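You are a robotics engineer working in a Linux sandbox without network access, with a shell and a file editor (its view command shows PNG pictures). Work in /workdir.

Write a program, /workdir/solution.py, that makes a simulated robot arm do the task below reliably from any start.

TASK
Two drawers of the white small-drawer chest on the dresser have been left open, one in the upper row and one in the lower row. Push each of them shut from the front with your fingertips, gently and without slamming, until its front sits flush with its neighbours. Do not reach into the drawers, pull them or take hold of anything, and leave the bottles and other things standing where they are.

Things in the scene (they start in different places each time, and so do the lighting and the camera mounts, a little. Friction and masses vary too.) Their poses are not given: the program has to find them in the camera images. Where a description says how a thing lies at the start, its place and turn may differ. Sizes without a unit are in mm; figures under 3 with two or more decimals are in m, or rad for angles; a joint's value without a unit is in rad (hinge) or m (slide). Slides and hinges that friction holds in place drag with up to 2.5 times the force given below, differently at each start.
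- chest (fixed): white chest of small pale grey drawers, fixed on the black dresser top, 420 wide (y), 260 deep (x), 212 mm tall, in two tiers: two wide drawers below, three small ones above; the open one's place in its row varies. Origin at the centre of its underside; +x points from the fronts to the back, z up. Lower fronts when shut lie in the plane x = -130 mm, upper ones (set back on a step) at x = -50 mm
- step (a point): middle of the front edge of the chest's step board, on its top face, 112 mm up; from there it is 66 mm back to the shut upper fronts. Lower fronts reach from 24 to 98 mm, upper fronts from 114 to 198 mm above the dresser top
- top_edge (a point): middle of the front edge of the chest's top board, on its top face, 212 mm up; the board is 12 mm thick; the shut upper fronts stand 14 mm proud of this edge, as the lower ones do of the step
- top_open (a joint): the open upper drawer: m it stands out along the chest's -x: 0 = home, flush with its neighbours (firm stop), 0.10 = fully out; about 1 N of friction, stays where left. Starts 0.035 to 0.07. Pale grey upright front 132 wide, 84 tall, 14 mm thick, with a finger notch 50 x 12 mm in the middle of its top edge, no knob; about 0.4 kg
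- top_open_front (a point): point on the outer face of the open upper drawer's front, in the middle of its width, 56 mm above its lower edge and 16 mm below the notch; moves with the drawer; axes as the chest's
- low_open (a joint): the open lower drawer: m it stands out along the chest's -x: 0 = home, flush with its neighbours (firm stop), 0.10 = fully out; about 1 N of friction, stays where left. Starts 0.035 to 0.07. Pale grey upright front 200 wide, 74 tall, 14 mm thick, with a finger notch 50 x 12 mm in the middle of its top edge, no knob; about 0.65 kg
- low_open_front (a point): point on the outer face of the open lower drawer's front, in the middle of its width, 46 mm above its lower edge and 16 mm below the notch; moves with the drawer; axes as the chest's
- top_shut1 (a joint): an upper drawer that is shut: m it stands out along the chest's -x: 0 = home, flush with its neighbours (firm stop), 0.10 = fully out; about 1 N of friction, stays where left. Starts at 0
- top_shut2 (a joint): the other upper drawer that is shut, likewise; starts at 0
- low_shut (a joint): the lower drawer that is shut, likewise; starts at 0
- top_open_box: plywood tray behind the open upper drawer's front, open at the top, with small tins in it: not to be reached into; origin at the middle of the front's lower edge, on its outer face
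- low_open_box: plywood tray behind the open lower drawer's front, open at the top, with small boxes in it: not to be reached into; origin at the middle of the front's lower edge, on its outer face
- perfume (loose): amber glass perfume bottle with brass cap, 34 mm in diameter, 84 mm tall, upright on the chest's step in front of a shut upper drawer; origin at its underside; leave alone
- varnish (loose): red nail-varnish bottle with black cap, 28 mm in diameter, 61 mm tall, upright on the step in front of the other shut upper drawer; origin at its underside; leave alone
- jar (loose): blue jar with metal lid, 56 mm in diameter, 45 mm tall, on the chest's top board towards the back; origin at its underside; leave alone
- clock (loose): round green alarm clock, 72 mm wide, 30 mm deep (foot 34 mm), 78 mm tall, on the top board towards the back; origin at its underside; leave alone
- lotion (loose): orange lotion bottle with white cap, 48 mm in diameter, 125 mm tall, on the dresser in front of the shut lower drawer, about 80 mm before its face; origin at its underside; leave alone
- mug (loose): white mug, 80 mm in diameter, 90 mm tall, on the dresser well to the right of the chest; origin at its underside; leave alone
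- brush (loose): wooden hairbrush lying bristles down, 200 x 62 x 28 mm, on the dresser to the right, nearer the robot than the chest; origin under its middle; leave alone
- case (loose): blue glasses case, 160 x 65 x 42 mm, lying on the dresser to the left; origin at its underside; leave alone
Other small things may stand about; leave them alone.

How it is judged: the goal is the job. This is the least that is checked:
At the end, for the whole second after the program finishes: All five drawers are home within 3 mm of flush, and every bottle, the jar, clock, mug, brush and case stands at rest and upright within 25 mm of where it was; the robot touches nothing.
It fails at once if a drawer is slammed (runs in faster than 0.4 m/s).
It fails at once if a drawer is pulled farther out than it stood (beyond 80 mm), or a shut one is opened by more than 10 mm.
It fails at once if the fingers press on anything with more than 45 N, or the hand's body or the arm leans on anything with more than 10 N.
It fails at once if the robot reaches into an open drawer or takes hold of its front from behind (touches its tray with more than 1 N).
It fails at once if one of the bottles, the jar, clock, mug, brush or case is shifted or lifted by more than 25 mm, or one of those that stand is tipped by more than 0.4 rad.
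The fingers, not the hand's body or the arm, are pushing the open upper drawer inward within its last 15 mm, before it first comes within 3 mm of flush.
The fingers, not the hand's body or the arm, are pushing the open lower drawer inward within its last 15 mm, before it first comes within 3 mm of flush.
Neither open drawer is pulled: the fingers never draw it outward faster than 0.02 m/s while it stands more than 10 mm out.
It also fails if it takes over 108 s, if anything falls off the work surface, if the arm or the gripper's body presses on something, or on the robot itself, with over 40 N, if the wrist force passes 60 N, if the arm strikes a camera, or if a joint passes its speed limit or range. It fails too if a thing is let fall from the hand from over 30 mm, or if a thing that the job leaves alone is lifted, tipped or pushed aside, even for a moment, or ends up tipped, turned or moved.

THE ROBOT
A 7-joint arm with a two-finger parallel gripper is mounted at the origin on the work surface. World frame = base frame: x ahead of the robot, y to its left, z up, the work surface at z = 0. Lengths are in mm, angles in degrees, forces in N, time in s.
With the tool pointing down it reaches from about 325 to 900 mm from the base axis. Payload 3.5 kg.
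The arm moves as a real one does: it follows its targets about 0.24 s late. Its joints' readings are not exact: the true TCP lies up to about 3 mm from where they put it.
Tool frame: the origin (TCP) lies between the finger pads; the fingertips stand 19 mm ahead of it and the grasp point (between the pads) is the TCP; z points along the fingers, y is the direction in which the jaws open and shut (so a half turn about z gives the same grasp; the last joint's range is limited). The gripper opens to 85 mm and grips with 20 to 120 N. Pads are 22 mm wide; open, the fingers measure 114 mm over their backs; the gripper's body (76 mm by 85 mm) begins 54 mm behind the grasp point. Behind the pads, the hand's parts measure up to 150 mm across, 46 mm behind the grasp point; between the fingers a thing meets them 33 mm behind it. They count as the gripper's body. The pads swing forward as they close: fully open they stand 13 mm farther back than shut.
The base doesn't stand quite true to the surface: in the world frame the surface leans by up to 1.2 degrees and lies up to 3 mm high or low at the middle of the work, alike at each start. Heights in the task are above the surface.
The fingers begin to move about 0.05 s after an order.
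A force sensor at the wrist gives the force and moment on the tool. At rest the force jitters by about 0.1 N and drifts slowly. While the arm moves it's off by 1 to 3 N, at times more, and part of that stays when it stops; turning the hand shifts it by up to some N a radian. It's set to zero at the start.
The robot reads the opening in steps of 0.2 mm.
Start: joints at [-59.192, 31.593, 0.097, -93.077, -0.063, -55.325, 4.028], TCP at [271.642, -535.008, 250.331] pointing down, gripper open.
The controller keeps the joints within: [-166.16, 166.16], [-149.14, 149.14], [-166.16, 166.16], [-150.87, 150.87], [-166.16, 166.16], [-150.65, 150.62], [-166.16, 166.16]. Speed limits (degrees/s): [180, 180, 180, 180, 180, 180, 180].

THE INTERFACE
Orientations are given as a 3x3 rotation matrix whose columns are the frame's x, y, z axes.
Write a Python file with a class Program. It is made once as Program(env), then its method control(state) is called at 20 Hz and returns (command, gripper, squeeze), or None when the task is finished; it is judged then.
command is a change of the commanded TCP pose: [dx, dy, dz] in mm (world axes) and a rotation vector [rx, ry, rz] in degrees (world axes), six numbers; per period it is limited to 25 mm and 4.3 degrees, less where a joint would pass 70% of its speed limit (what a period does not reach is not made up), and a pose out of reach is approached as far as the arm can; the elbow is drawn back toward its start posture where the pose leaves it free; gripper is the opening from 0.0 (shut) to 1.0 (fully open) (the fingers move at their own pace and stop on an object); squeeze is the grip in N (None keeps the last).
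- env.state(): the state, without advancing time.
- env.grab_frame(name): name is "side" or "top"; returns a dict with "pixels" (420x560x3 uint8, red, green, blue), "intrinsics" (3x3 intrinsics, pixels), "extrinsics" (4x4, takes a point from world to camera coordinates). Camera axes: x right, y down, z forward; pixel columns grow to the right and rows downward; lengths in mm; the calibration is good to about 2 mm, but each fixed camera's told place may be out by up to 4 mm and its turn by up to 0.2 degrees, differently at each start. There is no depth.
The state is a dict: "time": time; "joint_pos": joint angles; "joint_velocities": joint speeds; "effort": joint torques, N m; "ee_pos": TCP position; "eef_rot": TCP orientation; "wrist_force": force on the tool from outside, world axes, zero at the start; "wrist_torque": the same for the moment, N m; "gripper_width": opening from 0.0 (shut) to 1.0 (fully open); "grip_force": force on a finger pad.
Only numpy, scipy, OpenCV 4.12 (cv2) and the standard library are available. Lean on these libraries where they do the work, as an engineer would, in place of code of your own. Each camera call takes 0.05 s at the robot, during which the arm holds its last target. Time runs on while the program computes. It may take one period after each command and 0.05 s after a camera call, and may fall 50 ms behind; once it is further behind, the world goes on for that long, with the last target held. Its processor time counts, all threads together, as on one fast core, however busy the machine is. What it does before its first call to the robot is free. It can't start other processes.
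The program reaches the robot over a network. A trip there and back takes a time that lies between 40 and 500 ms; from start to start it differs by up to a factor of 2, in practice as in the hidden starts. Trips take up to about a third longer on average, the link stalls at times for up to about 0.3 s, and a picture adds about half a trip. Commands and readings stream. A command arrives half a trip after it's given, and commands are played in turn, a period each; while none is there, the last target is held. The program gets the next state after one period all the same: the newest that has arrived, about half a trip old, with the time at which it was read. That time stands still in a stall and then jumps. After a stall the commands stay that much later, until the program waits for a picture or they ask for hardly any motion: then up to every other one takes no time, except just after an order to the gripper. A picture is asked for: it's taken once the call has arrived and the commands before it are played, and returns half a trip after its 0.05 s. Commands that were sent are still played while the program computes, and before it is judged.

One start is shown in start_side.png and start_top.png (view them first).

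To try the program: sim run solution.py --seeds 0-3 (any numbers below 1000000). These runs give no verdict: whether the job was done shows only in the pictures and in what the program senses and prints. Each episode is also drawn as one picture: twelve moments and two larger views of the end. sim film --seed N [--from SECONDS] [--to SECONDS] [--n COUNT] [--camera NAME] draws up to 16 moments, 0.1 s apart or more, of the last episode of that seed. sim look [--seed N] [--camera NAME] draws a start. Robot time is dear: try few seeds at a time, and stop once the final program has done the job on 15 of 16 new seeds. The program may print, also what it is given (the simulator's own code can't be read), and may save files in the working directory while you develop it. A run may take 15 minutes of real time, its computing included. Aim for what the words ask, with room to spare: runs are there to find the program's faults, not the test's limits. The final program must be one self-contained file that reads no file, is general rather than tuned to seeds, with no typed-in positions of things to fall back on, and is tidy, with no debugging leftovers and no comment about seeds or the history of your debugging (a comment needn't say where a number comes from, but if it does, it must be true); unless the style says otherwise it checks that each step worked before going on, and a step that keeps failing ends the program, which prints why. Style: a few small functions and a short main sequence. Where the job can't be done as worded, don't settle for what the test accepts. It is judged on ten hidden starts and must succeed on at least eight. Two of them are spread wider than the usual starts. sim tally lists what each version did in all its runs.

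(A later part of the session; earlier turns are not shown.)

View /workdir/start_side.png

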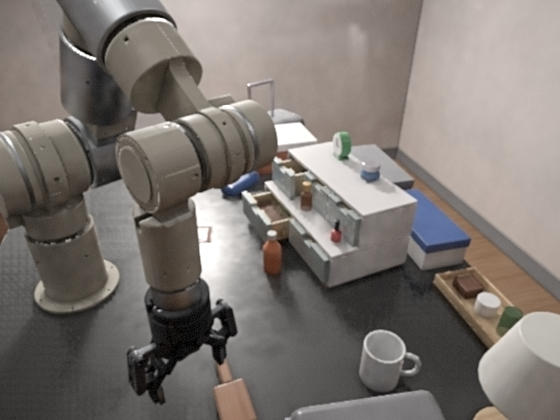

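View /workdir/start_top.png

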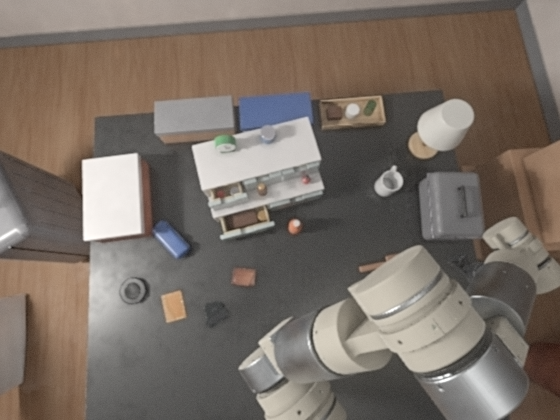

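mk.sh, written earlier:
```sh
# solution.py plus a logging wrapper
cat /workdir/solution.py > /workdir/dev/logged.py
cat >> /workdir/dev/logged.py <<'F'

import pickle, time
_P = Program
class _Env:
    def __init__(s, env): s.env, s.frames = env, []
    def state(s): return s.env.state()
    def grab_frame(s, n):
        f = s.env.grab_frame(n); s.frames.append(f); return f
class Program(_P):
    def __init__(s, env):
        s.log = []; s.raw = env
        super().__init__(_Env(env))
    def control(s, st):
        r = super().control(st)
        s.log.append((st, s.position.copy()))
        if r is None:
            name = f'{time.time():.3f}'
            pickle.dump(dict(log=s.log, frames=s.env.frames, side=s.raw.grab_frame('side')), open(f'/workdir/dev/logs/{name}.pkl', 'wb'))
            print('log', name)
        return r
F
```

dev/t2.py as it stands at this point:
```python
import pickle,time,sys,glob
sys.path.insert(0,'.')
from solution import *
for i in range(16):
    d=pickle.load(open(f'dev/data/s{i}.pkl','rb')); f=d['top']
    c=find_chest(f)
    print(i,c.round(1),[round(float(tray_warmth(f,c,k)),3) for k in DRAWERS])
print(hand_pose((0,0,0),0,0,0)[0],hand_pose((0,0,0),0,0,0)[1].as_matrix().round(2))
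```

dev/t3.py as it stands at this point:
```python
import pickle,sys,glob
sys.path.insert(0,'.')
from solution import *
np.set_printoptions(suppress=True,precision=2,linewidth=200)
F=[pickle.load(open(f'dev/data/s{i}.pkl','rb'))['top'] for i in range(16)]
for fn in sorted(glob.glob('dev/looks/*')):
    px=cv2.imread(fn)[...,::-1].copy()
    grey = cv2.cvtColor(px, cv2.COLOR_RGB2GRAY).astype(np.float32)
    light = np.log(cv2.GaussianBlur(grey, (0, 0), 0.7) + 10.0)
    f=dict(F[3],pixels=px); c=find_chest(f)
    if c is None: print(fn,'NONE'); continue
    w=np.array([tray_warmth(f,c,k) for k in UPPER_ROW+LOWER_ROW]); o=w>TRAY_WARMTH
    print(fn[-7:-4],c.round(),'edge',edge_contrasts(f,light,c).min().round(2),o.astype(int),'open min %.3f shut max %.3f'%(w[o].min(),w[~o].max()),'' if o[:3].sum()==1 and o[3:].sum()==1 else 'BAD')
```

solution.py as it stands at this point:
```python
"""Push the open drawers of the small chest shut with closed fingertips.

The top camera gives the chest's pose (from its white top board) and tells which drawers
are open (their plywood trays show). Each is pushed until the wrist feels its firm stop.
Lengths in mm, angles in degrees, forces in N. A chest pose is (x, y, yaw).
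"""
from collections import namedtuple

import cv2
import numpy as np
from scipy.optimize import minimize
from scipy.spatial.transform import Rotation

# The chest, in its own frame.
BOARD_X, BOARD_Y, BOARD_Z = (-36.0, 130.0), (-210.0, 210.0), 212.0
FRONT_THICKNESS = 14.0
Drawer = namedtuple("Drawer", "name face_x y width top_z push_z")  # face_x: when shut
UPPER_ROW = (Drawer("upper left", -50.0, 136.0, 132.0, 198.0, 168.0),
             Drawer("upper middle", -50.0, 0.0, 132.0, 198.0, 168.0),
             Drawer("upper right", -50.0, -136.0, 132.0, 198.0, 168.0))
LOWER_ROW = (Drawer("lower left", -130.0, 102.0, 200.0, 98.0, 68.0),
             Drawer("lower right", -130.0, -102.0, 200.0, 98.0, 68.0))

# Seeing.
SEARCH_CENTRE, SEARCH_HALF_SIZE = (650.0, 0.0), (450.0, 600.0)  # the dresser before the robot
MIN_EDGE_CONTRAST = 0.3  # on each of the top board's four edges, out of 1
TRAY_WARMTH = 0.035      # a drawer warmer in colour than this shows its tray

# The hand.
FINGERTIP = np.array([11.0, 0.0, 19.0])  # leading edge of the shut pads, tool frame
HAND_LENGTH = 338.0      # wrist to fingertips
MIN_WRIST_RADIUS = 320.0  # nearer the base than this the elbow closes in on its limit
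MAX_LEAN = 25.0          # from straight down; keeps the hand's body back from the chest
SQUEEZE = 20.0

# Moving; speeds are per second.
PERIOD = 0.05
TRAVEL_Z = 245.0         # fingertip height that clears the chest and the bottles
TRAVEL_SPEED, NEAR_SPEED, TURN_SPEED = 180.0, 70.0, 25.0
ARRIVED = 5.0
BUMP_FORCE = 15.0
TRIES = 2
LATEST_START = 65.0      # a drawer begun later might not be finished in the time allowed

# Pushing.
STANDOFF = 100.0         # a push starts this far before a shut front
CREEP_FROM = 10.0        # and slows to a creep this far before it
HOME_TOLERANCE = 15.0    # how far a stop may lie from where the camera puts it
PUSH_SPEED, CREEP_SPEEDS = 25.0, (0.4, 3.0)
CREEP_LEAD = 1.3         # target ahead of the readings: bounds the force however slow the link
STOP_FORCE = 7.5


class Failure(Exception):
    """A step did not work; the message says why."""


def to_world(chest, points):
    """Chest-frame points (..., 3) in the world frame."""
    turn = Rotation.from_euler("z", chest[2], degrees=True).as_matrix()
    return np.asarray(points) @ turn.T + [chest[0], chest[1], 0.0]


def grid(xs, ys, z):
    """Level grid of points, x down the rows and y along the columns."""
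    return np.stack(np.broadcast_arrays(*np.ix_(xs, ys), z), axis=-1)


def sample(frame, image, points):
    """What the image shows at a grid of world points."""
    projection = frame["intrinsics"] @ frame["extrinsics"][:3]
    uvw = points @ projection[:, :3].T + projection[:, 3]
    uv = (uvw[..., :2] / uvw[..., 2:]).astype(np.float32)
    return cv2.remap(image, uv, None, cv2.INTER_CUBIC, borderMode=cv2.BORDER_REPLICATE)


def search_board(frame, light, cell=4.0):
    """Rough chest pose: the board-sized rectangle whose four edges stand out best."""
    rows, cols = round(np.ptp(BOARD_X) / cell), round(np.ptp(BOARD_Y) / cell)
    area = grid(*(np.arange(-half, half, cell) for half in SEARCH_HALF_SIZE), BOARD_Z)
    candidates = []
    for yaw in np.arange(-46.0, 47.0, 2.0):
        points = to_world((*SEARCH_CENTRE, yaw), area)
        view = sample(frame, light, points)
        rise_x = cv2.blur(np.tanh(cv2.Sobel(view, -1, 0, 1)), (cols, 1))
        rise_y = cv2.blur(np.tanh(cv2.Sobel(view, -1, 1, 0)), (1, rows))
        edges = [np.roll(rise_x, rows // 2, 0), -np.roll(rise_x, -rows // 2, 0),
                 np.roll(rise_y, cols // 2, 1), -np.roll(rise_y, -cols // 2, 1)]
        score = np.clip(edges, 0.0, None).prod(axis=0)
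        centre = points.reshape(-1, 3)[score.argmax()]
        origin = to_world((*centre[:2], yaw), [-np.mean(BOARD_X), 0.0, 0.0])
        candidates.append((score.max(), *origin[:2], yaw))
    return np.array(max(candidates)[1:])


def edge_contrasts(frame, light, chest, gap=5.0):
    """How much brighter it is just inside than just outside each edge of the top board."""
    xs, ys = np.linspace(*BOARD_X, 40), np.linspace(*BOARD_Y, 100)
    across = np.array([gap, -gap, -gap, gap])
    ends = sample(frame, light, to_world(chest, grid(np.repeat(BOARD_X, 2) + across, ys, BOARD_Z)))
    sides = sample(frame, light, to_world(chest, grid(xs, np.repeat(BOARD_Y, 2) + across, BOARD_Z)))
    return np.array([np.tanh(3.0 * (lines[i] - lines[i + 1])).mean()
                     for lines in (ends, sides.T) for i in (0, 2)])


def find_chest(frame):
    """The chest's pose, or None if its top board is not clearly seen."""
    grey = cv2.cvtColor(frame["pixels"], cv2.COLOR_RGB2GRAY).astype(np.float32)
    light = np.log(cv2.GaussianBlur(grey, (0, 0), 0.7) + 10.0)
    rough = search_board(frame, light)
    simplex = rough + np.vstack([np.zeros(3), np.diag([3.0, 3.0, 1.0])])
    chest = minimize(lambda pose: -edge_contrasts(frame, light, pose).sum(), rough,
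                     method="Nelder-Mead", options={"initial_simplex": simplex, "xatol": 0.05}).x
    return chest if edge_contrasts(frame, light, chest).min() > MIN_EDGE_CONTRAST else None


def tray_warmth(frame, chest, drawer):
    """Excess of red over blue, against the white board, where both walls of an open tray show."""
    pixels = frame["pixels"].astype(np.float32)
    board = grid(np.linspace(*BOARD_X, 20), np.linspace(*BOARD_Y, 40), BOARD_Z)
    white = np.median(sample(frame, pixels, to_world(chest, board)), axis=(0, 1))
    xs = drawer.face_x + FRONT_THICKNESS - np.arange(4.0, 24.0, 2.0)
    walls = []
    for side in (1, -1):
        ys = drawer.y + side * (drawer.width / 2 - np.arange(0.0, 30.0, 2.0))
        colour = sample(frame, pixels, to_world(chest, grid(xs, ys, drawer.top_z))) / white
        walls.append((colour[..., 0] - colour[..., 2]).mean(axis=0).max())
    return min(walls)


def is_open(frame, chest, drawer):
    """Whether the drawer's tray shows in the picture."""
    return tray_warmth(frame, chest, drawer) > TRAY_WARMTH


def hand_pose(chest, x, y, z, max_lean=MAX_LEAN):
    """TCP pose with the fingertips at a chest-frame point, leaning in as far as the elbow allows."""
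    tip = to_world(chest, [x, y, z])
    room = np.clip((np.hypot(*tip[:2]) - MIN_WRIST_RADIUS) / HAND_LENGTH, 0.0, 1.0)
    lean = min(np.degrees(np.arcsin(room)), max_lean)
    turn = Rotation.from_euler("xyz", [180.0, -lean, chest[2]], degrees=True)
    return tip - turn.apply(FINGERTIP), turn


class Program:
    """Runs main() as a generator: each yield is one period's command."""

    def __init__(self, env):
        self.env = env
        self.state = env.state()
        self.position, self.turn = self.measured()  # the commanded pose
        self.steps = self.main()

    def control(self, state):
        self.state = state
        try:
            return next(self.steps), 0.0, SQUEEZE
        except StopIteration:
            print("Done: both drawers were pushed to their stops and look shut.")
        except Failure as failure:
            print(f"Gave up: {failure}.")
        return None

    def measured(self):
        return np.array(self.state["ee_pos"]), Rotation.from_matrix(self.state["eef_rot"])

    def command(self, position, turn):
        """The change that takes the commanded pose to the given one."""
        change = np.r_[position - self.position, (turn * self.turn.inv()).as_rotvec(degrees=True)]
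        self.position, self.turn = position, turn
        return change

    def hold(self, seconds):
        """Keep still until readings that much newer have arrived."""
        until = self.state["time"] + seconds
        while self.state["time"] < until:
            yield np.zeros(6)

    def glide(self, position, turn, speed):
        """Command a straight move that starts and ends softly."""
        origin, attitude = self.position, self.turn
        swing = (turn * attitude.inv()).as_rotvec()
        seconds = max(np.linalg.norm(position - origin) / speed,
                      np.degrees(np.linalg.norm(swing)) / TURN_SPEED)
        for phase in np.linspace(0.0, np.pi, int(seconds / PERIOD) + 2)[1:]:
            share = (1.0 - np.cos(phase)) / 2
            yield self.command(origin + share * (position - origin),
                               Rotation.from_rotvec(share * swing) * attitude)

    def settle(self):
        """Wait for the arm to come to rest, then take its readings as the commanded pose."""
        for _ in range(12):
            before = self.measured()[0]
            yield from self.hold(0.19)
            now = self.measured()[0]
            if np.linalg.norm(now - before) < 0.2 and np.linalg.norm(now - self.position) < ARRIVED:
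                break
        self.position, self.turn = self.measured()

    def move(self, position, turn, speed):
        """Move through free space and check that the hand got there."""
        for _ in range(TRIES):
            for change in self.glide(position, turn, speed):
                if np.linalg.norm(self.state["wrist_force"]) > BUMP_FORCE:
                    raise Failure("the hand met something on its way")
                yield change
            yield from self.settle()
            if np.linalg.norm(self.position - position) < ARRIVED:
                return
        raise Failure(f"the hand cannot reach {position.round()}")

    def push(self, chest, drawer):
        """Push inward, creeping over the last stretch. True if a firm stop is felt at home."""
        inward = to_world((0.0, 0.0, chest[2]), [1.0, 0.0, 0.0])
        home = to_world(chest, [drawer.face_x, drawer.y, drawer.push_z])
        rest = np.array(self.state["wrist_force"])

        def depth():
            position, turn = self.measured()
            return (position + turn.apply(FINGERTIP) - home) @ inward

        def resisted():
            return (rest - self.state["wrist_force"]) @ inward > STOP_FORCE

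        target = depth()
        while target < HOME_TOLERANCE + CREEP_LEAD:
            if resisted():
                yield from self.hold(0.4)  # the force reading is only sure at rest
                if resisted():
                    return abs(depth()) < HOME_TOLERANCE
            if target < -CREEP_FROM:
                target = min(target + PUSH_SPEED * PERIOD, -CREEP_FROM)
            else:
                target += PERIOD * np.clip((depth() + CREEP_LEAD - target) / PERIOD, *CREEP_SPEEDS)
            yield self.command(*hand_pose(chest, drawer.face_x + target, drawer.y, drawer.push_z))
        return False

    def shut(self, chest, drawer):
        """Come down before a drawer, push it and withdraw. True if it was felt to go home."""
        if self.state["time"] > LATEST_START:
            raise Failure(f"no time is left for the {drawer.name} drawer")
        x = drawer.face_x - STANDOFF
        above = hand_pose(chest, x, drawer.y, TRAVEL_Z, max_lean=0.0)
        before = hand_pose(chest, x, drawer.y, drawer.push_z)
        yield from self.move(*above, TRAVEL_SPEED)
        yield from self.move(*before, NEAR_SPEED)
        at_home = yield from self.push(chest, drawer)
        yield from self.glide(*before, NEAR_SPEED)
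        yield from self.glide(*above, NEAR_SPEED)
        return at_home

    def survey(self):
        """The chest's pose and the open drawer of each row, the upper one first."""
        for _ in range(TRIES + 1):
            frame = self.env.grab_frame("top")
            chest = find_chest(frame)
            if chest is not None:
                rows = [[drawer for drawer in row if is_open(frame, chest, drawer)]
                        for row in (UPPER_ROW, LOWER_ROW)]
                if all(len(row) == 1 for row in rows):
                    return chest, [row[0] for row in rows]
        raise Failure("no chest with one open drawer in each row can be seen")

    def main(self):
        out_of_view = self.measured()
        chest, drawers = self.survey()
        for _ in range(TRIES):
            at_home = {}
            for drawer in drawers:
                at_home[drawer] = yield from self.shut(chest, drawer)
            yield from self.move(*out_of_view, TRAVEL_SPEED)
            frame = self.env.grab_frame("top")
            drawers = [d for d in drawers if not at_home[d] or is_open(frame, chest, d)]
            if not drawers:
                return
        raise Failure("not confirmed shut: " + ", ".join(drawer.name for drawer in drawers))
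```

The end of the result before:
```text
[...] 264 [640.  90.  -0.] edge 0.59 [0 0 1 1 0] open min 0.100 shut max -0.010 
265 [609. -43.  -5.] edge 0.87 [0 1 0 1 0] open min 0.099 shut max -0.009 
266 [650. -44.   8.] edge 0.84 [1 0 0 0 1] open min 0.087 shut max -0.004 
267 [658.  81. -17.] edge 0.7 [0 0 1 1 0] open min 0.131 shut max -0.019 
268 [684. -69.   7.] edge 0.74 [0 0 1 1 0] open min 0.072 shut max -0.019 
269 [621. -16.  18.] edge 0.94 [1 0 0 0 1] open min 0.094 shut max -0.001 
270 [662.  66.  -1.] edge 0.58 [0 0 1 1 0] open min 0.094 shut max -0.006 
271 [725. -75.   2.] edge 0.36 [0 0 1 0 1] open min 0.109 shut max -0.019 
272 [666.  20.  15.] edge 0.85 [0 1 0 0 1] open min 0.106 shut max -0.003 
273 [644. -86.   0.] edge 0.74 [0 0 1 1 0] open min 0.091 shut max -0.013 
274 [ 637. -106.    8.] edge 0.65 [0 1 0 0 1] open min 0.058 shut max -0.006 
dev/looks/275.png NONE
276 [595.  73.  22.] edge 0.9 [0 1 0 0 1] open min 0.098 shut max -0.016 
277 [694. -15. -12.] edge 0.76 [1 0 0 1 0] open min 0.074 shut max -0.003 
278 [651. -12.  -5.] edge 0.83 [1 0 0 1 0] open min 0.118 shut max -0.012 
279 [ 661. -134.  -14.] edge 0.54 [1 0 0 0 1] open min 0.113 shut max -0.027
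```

```bash
cd /workdir; cat > dev/t4.py <<'E'
import pickle,sys,glob
sys.path.insert(0,'.')
import solution
from solution import *
solution.MIN_EDGE_CONTRAST=-9
np.set_printoptions(suppress=True,precision=2,linewidth=200)
F=[pickle.load(open(f'dev/data/s{i}.pkl','rb'))['top'] for i in range(16)]
T=[]
for n in (203,207,208,211,212,217,227,228,237,238,239,241,248,250,271,275):
    px=cv2.imread(f'dev/looks/{n}.png')[...,::-1].copy()
    grey = cv2.cvtColor(px, cv2.COLOR_RGB2GRAY).astype(np.float32)
    light = np.log(cv2.GaussianBlur(grey, (0, 0), 0.7) + 10.0)
    out=[]
    for k in (3,1,10):
        f=dict(F[k],pixels=px); c=find_chest(f); out+= [c.round(),edge_contrasts(f,light,c)]
    print(n,*out)
    T.append(cv2.resize(px[100:270,160:400,::-1],None,fx=2,fy=2,interpolation=cv2.INTER_CUBIC))
cv2.imwrite('/tmp/a.png',np.vstack([np.hstack(T[k:k+4]) for k in (0,4,8,12)]))
E
python3 dev/t4.py
```

View /tmp/a.png

```text
203 [705. -47.  -3.] [ 0.59  0.73 -0.07  0.98] [699. -47.   1.] [0.78 0.89 0.93 0.95] [686. -44.   4.] [0.78 0.89 0.61 0.67]
207 [ 687. -166.   -5.] [0.52 0.5  0.83 0.34] [ 692. -153.   -1.] [0.68 0.74 1.   0.97] [ 684. -153.    2.] [0.67 0.75 0.86 0.81]
208 [609. 520. -10.] [0.5  0.08 0.14 0.  ] [630. 179.  26.] [0.73 0.79 0.82 0.88] [608. 174.  29.] [ 0.74  0.78  0.95 -0.04]
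211 [671. -94.   9.] [0.8  0.75 0.13 0.86] [671. -88.  13.] [0.91 0.89 0.95 0.98] [660. -87.  16.] [0.9  0.89 0.73 0.8 ]
212 [689.  -2.  -7.] [0.73 0.74 0.81 0.19] [681.   7.  -3.] [0.86 0.88 0.97 0.92] [665.   9.   0.] [0.86 0.88 0.82 0.75]
217 [703. -71.  -1.] [0.72 0.74 0.21 0.83] [699. -63.   3.] [0.84 0.88 0.9  0.98] [687. -60.   6.] [0.85 0.88 0.71 0.83]
227 [711. -55.   8.] [ 0.39  0.62  0.98 -0.04] [704. -36.  12.] [0.63 0.77 0.95 0.95] [690. -32.  15.] [0.63 0.79 0.77 0.73]
228 [ 786. -523.  -33.] [0.28 0.   0.16 0.37] [725.  32.   2.] [0.52 0.57 0.79 0.72] [708.  25.   5.] [ 0.55  0.63  0.99 -0.03]
237 [717. -87.  -3.] [ 0.3   0.63  0.99 -0.03] [713. -64.   1.] [0.63 0.75 0.94 0.94] [700. -60.   4.] [0.63 0.77 0.53 0.64]
238 [624.  23.   9.] [ 0.72  0.74 -0.02  0.97] [619.  15.  13.] [0.88 0.9  0.95 0.94] [602.  15.  16.] [0.87 0.88 0.55 0.56]
239 [705.  42.   6.] [0.41 0.29 0.18 0.67] [706.  51.   3.] [0.81 0.81 0.92 0.93] [687.  56.   6.] [0.83 0.83 0.64 0.67]
241 [701.   9.  -9.] [0.71 0.81 0.87 0.1 ] [692.  20.  -5.] [0.87 0.94 0.98 0.97] [675.  22.  -2.] [0.86 0.94 0.84 0.8 ]
248 [592. -49.   3.] [0.35 0.08 0.51 0.53] [677. -47.  16.] [0.86 0.84 0.85 0.85] [666. -54.  19.] [ 0.86  0.83  0.97 -0.04]
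250 [719.  70.  10.] [ 0.64  0.69  1.   -0.03] [703.  87.  14.] [0.83 0.89 0.96 0.94] [682.  92.  17.] [0.85 0.91 0.76 0.7 ]
271 [725. -75.   2.] [0.6  0.65 0.66 0.36] [722. -63.   6.] [0.71 0.81 0.97 0.97] [709. -59.   9.] [0.72 0.82 0.85 0.81]
275 [671. -13. -11.] [ 0.38  0.55 -0.02  0.97] [663. -15.  -7.] [0.63 0.76 0.97 0.95] [648. -15.  -4.] [0.62 0.74 0.75 0.66]
```

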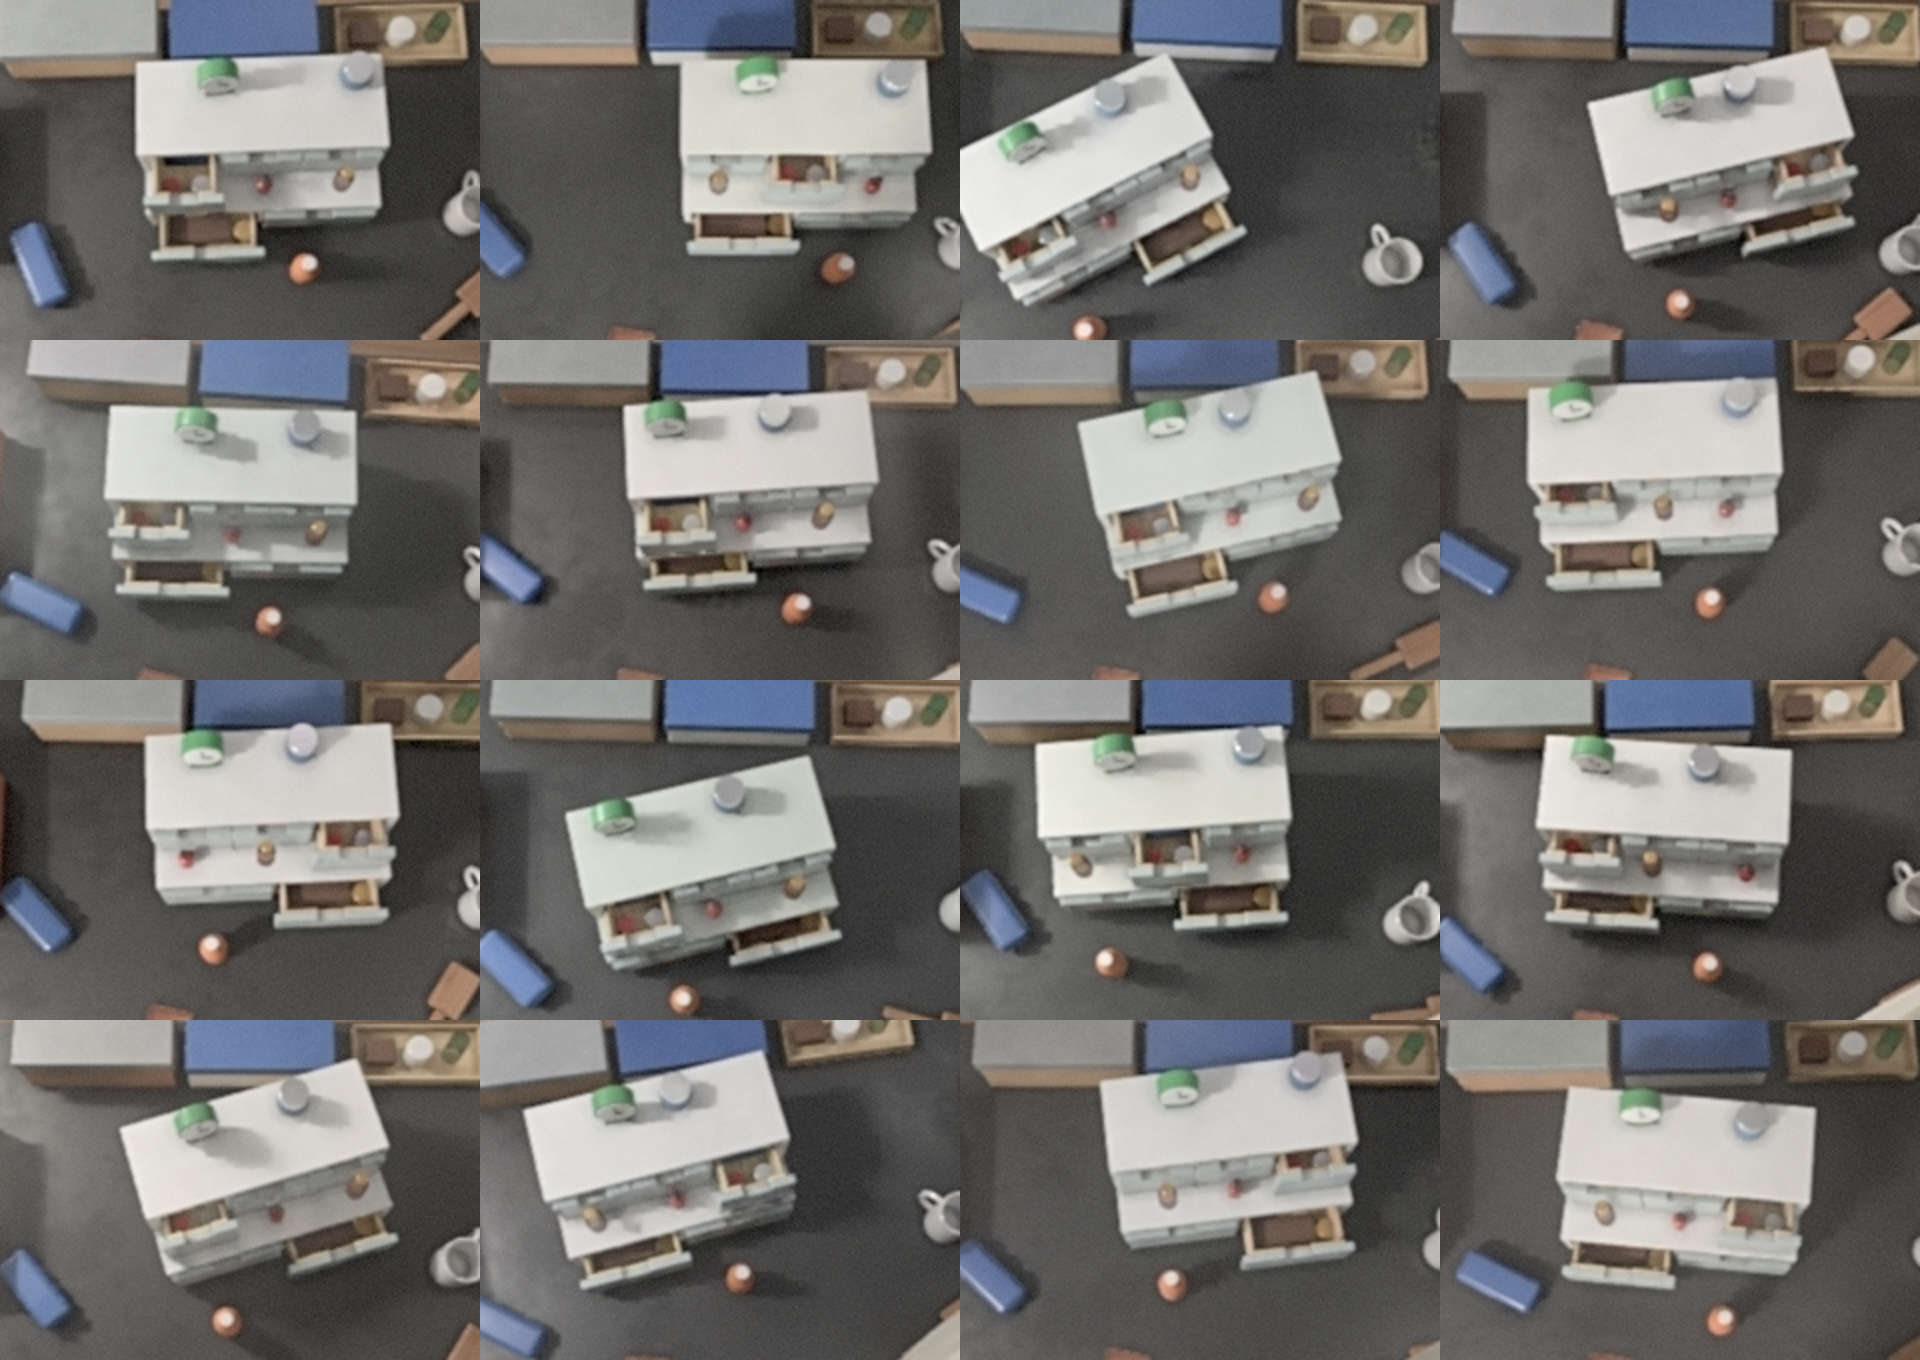

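```bash
cd /workdir; python3 - <<'E'
s=open('solution.py').read()
s=s.replace('''    rows, cols = round(np.ptp(BOARD_X) / cell), round(np.ptp(BOARD_Y) / cell)
''','''    rows, cols = (round((np.ptp(span) / 2 + HALO) / cell) for span in (BOARD_X, BOARD_Y))
''')
s=s.replace("(cols, 1))","(2 * cols, 1))").replace("(1, rows))","(1, 2 * rows))")
s=s.replace("rows // 2","rows").replace("cols // 2","cols")
s=s.replace('''MIN_EDGE_CONTRAST =''','''HALO = 2.5               # blur makes the bright board look about this much larger all round
MIN_EDGE_CONTRAST =''')
s=s.replace("def edge_contrasts(frame, light, chest, gap=5.0):","def edge_contrasts(frame, light, chest, halo, gap=5.0):")
s=s.replace("across = np.array([gap, -gap, -gap, gap])","across = np.array([gap - halo, -gap - halo, halo - gap, halo + gap])")
a=s.index("    rough = search_board"); b=s.index("def tray_warmth")
s=s[:a]+'''    rough = np.append(search_board(frame, light), HALO)
    simplex = rough + np.vstack([np.zeros(4), np.diag([3.0, 3.0, 1.0, 1.5])])
    fit = minimize(lambda p: -edge_contrasts(frame, light, p[:3], p[3]).sum(), rough,
                   method="Nelder-Mead", options={"initial_simplex": simplex, "xatol": 0.05}).x
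    chest, halo = fit[:3], fit[3]
    return chest if edge_contrasts(frame, light, chest, halo).min() > MIN_EDGE_CONTRAST else None


'''+s[b:]
open('solution.py','w').write(s)
E
cat > dev/t5.py <<'E'
import pickle,sys,glob
sys.path.insert(0,'.')
import solution
from solution import *
np.set_printoptions(suppress=True,precision=2,linewidth=200)
ec=solution.edge_contrasts; last={}
def spy(f,l,c,h): r=ec(f,l,c,h); last.update(h=h,r=r); return r
solution.edge_contrasts=spy
F=[pickle.load(open(f'dev/data/s{i}.pkl','rb'))['top'] for i in range(16)]
for f in F: print(find_chest(f).round(1),round(last['h'],1),last['r'])
E=[];O=[];S=[]
for fn in sorted(glob.glob('dev/looks/*')):
    f=dict(F[3],pixels=cv2.imread(fn)[...,::-1].copy()); c=find_chest(f)
    if c is None: print(fn,'NONE'); continue
    w=np.array([tray_warmth(f,c,k) for k in UPPER_ROW+LOWER_ROW]); o=w>TRAY_WARMTH
    if not(o[:3].sum()==1 and o[3:].sum()==1): print(fn,'BAD',w,c);continue
    E.append(last['r'].min());O.append(w[o].min());S.append(w[~o].max())
print(len(E),np.sort(E)[:5],np.sort(O)[:5]*100,np.sort(S)[-5:]*100)
E
python3 dev/t5.py
```

```text
[662.6  90.4  -8.5] 2.0 [0.95 0.91 0.99 0.98]
[ 663.3 -131.9  -14.7] 2.7 [0.77 0.8  0.99 0.94]
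[706.5 -22.4  -6.4] 2.4 [0.92 0.76 0.98 0.93]
[685.8  -4.1  -7.8] 2.4 [0.79 0.9  0.98 0.98]
[704.3 -22.1  -2.2] 0.9 [0.8  0.74 0.95 0.96]
[710.  -33.8   5.1] 2.0 [0.87 0.85 0.94 0.99]
[691.6  79.5  10.9] 2.2 [0.69 0.82 0.98 0.98]
[678.1 -57.7   5.4] 1.0 [0.77 0.62 0.93 0.99]
[616.3  77.6  20.9] 1.4 [0.95 0.96 0.97 0.96]
[681.2  67.  -13.7] 2.2 [0.73 0.79 0.99 0.91]
[586.9  89.7  -2.7] 1.3 [0.75 0.95 0.99 0.97]
[ 655.7 -120.1    7.6] 1.4 [0.92 0.94 0.98 0.99]
[680.3 -77.5 -10.4] 2.5 [0.84 0.92 0.98 0.98]
[657.5  15.8  -4. ] 3.3 [0.96 0.97 0.99 0.96]
[676.7 -50.7  -4.3] 2.0 [0.9  0.92 0.98 0.92]
[ 633.  -121.8  -17.5] 1.8 [0.86 0.99 0.97 0.98]
80 [0.62 0.67 0.69 0.69 0.7 ] [5.57 5.67 5.97 6.21 6.99] [0.32 0.36 0.4  0.67 0.71]
```

```bash
cd /workdir; sed -i 's/^HALO = 2.5 /HALO = 2.0 /; s/^TRAY_WARMTH = 0.035 /TRAY_WARMTH = 0.03  /' solution.py; cat solution.py; sh dev/mk.sh; sim run dev/logged.py --seeds 224-225;  sim run dev/logged.py --seeds 208; sim run dev/logged.py --seeds 229; python3 dev/rep.py 4
```

View /tmp/e.png

```text
"""Push the open drawers of the small chest shut with closed fingertips.

The top camera gives the chest's pose (from its white top board) and tells which drawers
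are open (their plywood trays show). Each is pushed until the wrist feels its firm stop.
Lengths in mm, angles in degrees, forces in N. A chest pose is (x, y, yaw).
"""
from collections import namedtuple

import cv2
import numpy as np
from scipy.optimize import minimize
from scipy.spatial.transform import Rotation

# The chest, in its own frame.
BOARD_X, BOARD_Y, BOARD_Z = (-36.0, 130.0), (-210.0, 210.0), 212.0
FRONT_THICKNESS = 14.0
Drawer = namedtuple("Drawer", "name face_x y width top_z push_z")  # face_x: when shut
UPPER_ROW = (Drawer("upper left", -50.0, 136.0, 132.0, 198.0, 168.0),
             Drawer("upper middle", -50.0, 0.0, 132.0, 198.0, 168.0),
             Drawer("upper right", -50.0, -136.0, 132.0, 198.0, 168.0))
LOWER_ROW = (Drawer("lower left", -130.0, 102.0, 200.0, 98.0, 68.0),
             Drawer("lower right", -130.0, -102.0, 200.0, 98.0, 68.0))

# Seeing.
SEARCH_CENTRE, SEARCH_HALF_SIZE = (650.0, 0.0), (450.0, 600.0)  # the dresser before the robot
HALO = 2.0               # blur makes the bright board look about this much larger all round
MIN_EDGE_CONTRAST = 0.3  # on each of the top board's four edges, out of 1
TRAY_WARMTH = 0.03       # a drawer warmer in colour than this shows its tray

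# The hand.
FINGERTIP = np.array([11.0, 0.0, 19.0])  # leading edge of the shut pads, tool frame
HAND_LENGTH = 338.0      # wrist to fingertips
MIN_WRIST_RADIUS = 320.0  # nearer the base than this the elbow closes in on its limit
MAX_LEAN = 25.0          # from straight down; keeps the hand's body back from the chest
SQUEEZE = 20.0

# Moving; speeds are per second.
PERIOD = 0.05
TRAVEL_Z = 245.0         # fingertip height that clears the chest and the bottles
TRAVEL_SPEED, NEAR_SPEED, TURN_SPEED = 180.0, 70.0, 25.0
ARRIVED = 5.0
BUMP_FORCE = 15.0
TRIES = 2
LATEST_START = 65.0      # a drawer begun later might not be finished in the time allowed

# Pushing.
STANDOFF = 100.0         # a push starts this far before a shut front
CREEP_FROM = 10.0        # and slows to a creep this far before it
HOME_TOLERANCE = 15.0    # how far a stop may lie from where the camera puts it
PUSH_SPEED, CREEP_SPEEDS = 25.0, (0.4, 3.0)
CREEP_LEAD = 1.3         # target ahead of the readings: bounds the force however slow the link
STOP_FORCE = 7.5


class Failure(Exception):
    """A step did not work; the message says why."""


def to_world(chest, points):
    """Chest-frame points (..., 3) in the world frame."""
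    turn = Rotation.from_euler("z", chest[2], degrees=True).as_matrix()
    return np.asarray(points) @ turn.T + [chest[0], chest[1], 0.0]


def grid(xs, ys, z):
    """Level grid of points, x down the rows and y along the columns."""
    return np.stack(np.broadcast_arrays(*np.ix_(xs, ys), z), axis=-1)


def sample(frame, image, points):
    """What the image shows at a grid of world points."""
    projection = frame["intrinsics"] @ frame["extrinsics"][:3]
    uvw = points @ projection[:, :3].T + projection[:, 3]
    uv = (uvw[..., :2] / uvw[..., 2:]).astype(np.float32)
    return cv2.remap(image, uv, None, cv2.INTER_CUBIC, borderMode=cv2.BORDER_REPLICATE)


def search_board(frame, light, cell=4.0):
    """Rough chest pose: the board-sized rectangle whose four edges stand out best."""
    rows, cols = (round((np.ptp(span) / 2 + HALO) / cell) for span in (BOARD_X, BOARD_Y))
    area = grid(*(np.arange(-half, half, cell) for half in SEARCH_HALF_SIZE), BOARD_Z)
    candidates = []
    for yaw in np.arange(-46.0, 47.0, 2.0):
        points = to_world((*SEARCH_CENTRE, yaw), area)
        view = sample(frame, light, points)
        rise_x = cv2.blur(np.tanh(cv2.Sobel(view, -1, 0, 1)), (2 * cols, 1))
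        rise_y = cv2.blur(np.tanh(cv2.Sobel(view, -1, 1, 0)), (1, 2 * rows))
        edges = [np.roll(rise_x, rows, 0), -np.roll(rise_x, -rows, 0),
                 np.roll(rise_y, cols, 1), -np.roll(rise_y, -cols, 1)]
        score = np.clip(edges, 0.0, None).prod(axis=0)
        centre = points.reshape(-1, 3)[score.argmax()]
        origin = to_world((*centre[:2], yaw), [-np.mean(BOARD_X), 0.0, 0.0])
        candidates.append((score.max(), *origin[:2], yaw))
    return np.array(max(candidates)[1:])


def edge_contrasts(frame, light, chest, halo, gap=5.0):
    """How much brighter it is just inside than just outside each edge of the top board."""
    xs, ys = np.linspace(*BOARD_X, 40), np.linspace(*BOARD_Y, 100)
    across = np.array([gap - halo, -gap - halo, halo - gap, halo + gap])
    ends = sample(frame, light, to_world(chest, grid(np.repeat(BOARD_X, 2) + across, ys, BOARD_Z)))
    sides = sample(frame, light, to_world(chest, grid(xs, np.repeat(BOARD_Y, 2) + across, BOARD_Z)))
    return np.array([np.tanh(3.0 * (lines[i] - lines[i + 1])).mean()
                     for lines in (ends, sides.T) for i in (0, 2)])


def find_chest(frame):
    """The chest's pose, or None if its top board is not clearly seen."""
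    grey = cv2.cvtColor(frame["pixels"], cv2.COLOR_RGB2GRAY).astype(np.float32)
    light = np.log(cv2.GaussianBlur(grey, (0, 0), 0.7) + 10.0)
    rough = np.append(search_board(frame, light), HALO)
    simplex = rough + np.vstack([np.zeros(4), np.diag([3.0, 3.0, 1.0, 1.5])])
    fit = minimize(lambda p: -edge_contrasts(frame, light, p[:3], p[3]).sum(), rough,
                   method="Nelder-Mead", options={"initial_simplex": simplex, "xatol": 0.05}).x
    chest, halo = fit[:3], fit[3]
    return chest if edge_contrasts(frame, light, chest, halo).min() > MIN_EDGE_CONTRAST else None


def tray_warmth(frame, chest, drawer):
    """Excess of red over blue, against the white board, where both walls of an open tray show."""
    pixels = frame["pixels"].astype(np.float32)
    board = grid(np.linspace(*BOARD_X, 20), np.linspace(*BOARD_Y, 40), BOARD_Z)
    white = np.median(sample(frame, pixels, to_world(chest, board)), axis=(0, 1))
    xs = drawer.face_x + FRONT_THICKNESS - np.arange(4.0, 24.0, 2.0)
    walls = []
    for side in (1, -1):
        ys = drawer.y + side * (drawer.width / 2 - np.arange(0.0, 30.0, 2.0))
        colour = sample(frame, pixels, to_world(chest, grid(xs, ys, drawer.top_z))) / white
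        walls.append((colour[..., 0] - colour[..., 2]).mean(axis=0).max())
    return min(walls)


def is_open(frame, chest, drawer):
    """Whether the drawer's tray shows in the picture."""
    return tray_warmth(frame, chest, drawer) > TRAY_WARMTH


def hand_pose(chest, x, y, z, max_lean=MAX_LEAN):
    """TCP pose with the fingertips at a chest-frame point, leaning in as far as the elbow allows."""
    tip = to_world(chest, [x, y, z])
    room = np.clip((np.hypot(*tip[:2]) - MIN_WRIST_RADIUS) / HAND_LENGTH, 0.0, 1.0)
    lean = min(np.degrees(np.arcsin(room)), max_lean)
    turn = Rotation.from_euler("xyz", [180.0, -lean, chest[2]], degrees=True)
    return tip - turn.apply(FINGERTIP), turn


class Program:
    """Runs main() as a generator: each yield is one period's command."""

    def __init__(self, env):
        self.env = env
        self.state = env.state()
        self.position, self.turn = self.measured()  # the commanded pose
        self.steps = self.main()

    def control(self, state):
        self.state = state
        try:
            return next(self.steps), 0.0, SQUEEZE
        except StopIteration:
            print("Done: both drawers were pushed to their stops and look shut.")
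        except Failure as failure:
            print(f"Gave up: {failure}.")
        return None

    def measured(self):
        return np.array(self.state["ee_pos"]), Rotation.from_matrix(self.state["eef_rot"])

    def command(self, position, turn):
        """The change that takes the commanded pose to the given one."""
        change = np.r_[position - self.position, (turn * self.turn.inv()).as_rotvec(degrees=True)]
        self.position, self.turn = position, turn
        return change

    def hold(self, seconds):
        """Keep still until readings that much newer have arrived."""
        until = self.state["time"] + seconds
        while self.state["time"] < until:
            yield np.zeros(6)

    def glide(self, position, turn, speed):
        """Command a straight move that starts and ends softly."""
        origin, attitude = self.position, self.turn
        swing = (turn * attitude.inv()).as_rotvec()
        seconds = max(np.linalg.norm(position - origin) / speed,
                      np.degrees(np.linalg.norm(swing)) / TURN_SPEED)
        for phase in np.linspace(0.0, np.pi, int(seconds / PERIOD) + 2)[1:]:
            share = (1.0 - np.cos(phase)) / 2
            yield self.command(origin + share * (position - origin),
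                               Rotation.from_rotvec(share * swing) * attitude)

    def settle(self):
        """Wait for the arm to come to rest, then take its readings as the commanded pose."""
        for _ in range(12):
            before = self.measured()[0]
            yield from self.hold(0.19)
            now = self.measured()[0]
            if np.linalg.norm(now - before) < 0.2 and np.linalg.norm(now - self.position) < ARRIVED:
                break
        self.position, self.turn = self.measured()

    def move(self, position, turn, speed):
        """Move through free space and check that the hand got there."""
        for _ in range(TRIES):
            for change in self.glide(position, turn, speed):
                if np.linalg.norm(self.state["wrist_force"]) > BUMP_FORCE:
                    raise Failure("the hand met something on its way")
                yield change
            yield from self.settle()
            if np.linalg.norm(self.position - position) < ARRIVED:
                return
        raise Failure(f"the hand cannot reach {position.round()}")

    def push(self, chest, drawer):
        """Push inward, creeping over the last stretch. True if a firm stop is felt at home."""
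        inward = to_world((0.0, 0.0, chest[2]), [1.0, 0.0, 0.0])
        home = to_world(chest, [drawer.face_x, drawer.y, drawer.push_z])
        rest = np.array(self.state["wrist_force"])

        def depth():
            position, turn = self.measured()
            return (position + turn.apply(FINGERTIP) - home) @ inward

        def resisted():
            return (rest - self.state["wrist_force"]) @ inward > STOP_FORCE

        target = depth()
        while target < HOME_TOLERANCE + CREEP_LEAD:
            if resisted():
                yield from self.hold(0.4)  # the force reading is only sure at rest
                if resisted():
                    return abs(depth()) < HOME_TOLERANCE
            if target < -CREEP_FROM:
                target = min(target + PUSH_SPEED * PERIOD, -CREEP_FROM)
            else:
                target += PERIOD * np.clip((depth() + CREEP_LEAD - target) / PERIOD, *CREEP_SPEEDS)
            yield self.command(*hand_pose(chest, drawer.face_x + target, drawer.y, drawer.push_z))
        return False

    def shut(self, chest, drawer):
        """Come down before a drawer, push it and withdraw. True if it was felt to go home."""
        if self.state["time"] > LATEST_START:
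            raise Failure(f"no time is left for the {drawer.name} drawer")
        x = drawer.face_x - STANDOFF
        above = hand_pose(chest, x, drawer.y, TRAVEL_Z, max_lean=0.0)
        before = hand_pose(chest, x, drawer.y, drawer.push_z)
        yield from self.move(*above, TRAVEL_SPEED)
        yield from self.move(*before, NEAR_SPEED)
        at_home = yield from self.push(chest, drawer)
        yield from self.glide(*before, NEAR_SPEED)
        yield from self.glide(*above, NEAR_SPEED)
        return at_home

    def survey(self):
        """The chest's pose and the open drawer of each row, the upper one first."""
        for _ in range(TRIES + 1):
            frame = self.env.grab_frame("top")
            chest = find_chest(frame)
            if chest is not None:
                rows = [[drawer for drawer in row if is_open(frame, chest, drawer)]
                        for row in (UPPER_ROW, LOWER_ROW)]
                if all(len(row) == 1 for row in rows):
                    return chest, [row[0] for row in rows]
        raise Failure("no chest with one open drawer in each row can be seen")

    def main(self):
        out_of_view = self.measured()
        chest, drawers = self.survey()
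        for _ in range(TRIES):
            at_home = {}
            for drawer in drawers:
                at_home[drawer] = yield from self.shut(chest, drawer)
            yield from self.move(*out_of_view, TRAVEL_SPEED)
            frame = self.env.grab_frame("top")
            drawers = [d for d in drawers if not at_home[d] or is_open(frame, chest, d)]
            if not drawers:
                return
        raise Failure("not confirmed shut: " + ", ".join(drawer.name for drawer in drawers))
seed 224: ran (57.38 s, 0.17 s of it while the program computed)
  peaks (forces smoothed over 0.04 s; joint_speed as a share of its limit): {'wrist_N': 13.3, 'joint_speed': 0.34}
  printed:
    Done: both drawers were pushed to their stops and look shut.
    log 1799222281.047
seed 225: ran (50.02 s, 0.14 s of it while the program computed)
  peaks (forces smoothed over 0.04 s; joint_speed as a share of its limit): {'wrist_N': 13.4, 'joint_speed': 0.26}
  printed:
    Done: both drawers were pushed to their stops and look shut.
    log 1799222273.452
seed 224 drawn, picture: /workdir/pics/film_24_224.png
seed 225 drawn, picture: /workdir/pics/film_24_225.png
2 run
seed 208: ran (59.2 s, 0.13 s of it while the program computed)
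  peaks (forces smoothed over 0.04 s; joint_speed as a share of its limit): {'wrist_N': 13.38, 'joint_speed': 0.33}
  printed:
    Done: both drawers were pushed to their stops and look shut.
    log 1799222345.208
seed 208 drawn, picture: /workdir/pics/film_25_208.png
1 run
seed 229: ran (56.48 s, 0.16 s of it while the program computed)
  peaks (forces smoothed over 0.04 s; joint_speed as a share of its limit): {'wrist_N': 12.22, 'joint_speed': 0.32}
  printed:
    Done: both drawers were pushed to their stops and look shut.
    log 1799222406.267
seed 229 drawn, picture: /workdir/pics/film_26_229.png
1 run
2273.452 [627.1 -96.7 -34. ] T 47.0 q4min -138.0 |q3| 30.0 |q5| 19.0 q2min 14.0 endq [-54.  34.  -8. -91.   6. -56.  -1.]
    up stop err -2.1 yz [135.5 167.9] lean 25.0 peak 13.8 rest 0.5 slide -2.2 creep s 4.8
    low stop err -0.9 yz [-101.9   67.7] lean 25.0 peak 13.9 rest 0.4 slide -2.4 creep s 4.8
    warm0 [0.11, -0.023, -0.025, -0.02, 0.11] end [-0.023, -0.023, -0.027, -0.026, -0.032]
2281.047 [ 576.7 -151.   -19.9] T 54.2 q4min -138.0 |q3| 30.0 |q5| 19.0 q2min 15.0 endq [-53.  34.  -9. -90.   6. -56.  -1.]
    up stop err 3.6 yz [136.2 167.7] lean 25.0 peak 12.5 rest 1.8 slide -0.6 creep s 9.4
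    low stop err 4.2 yz [102.3  67.6] lean 25.0 peak 12.1 rest 1.9 slide -1.3 creep s 7.9
    warm0 [0.099, -0.007, -0.011, 0.124, -0.001] end [-0.013, -0.014, -0.012, -0.006, -0.001]
2345.208 [593.3 172.2  29.5] T 56.2 q4min -145.0 |q3| 42.0 |q5| 36.0 q2min 6.0 endq [-53.  35. -10. -90.   7. -56.  -2.]
    up stop err 3.6 yz [136.1 167.8] lean 25.0 peak 12.8 rest 1.9 slide -0.7 creep s 7.3
    low stop err 5.6 yz [-102.    67.8] lean 25.0 peak 10.9 rest 1.4 slide 0.0 creep s 9.2
    warm0 [0.095, -0.018, -0.021, -0.002, 0.097] end [-0.021, -0.02, -0.021, -0.017, -0.016]
2406.267 [627.4 -92.8  24.3] T 53.3 q4min -145.0 |q3| 40.0 |q5| 39.0 q2min 14.0 endq [-52.  35. -12. -90.   8. -57.  -3.]
    up stop err 2.5 yz [  0.  167.9] lean 25.0 peak 10.6 rest 4.3 slide 1.2 creep s 8.0
    low stop err 3.1 yz [102.   67.8] lean 25.0 peak 10.7 rest 3.3 slide 0.7 creep s 8.2
    warm0 [-0.001, 0.131, -0.0, 0.095, 0.0] end [-0.003, -0.008, -0.005, -0.007, -0.004]
```

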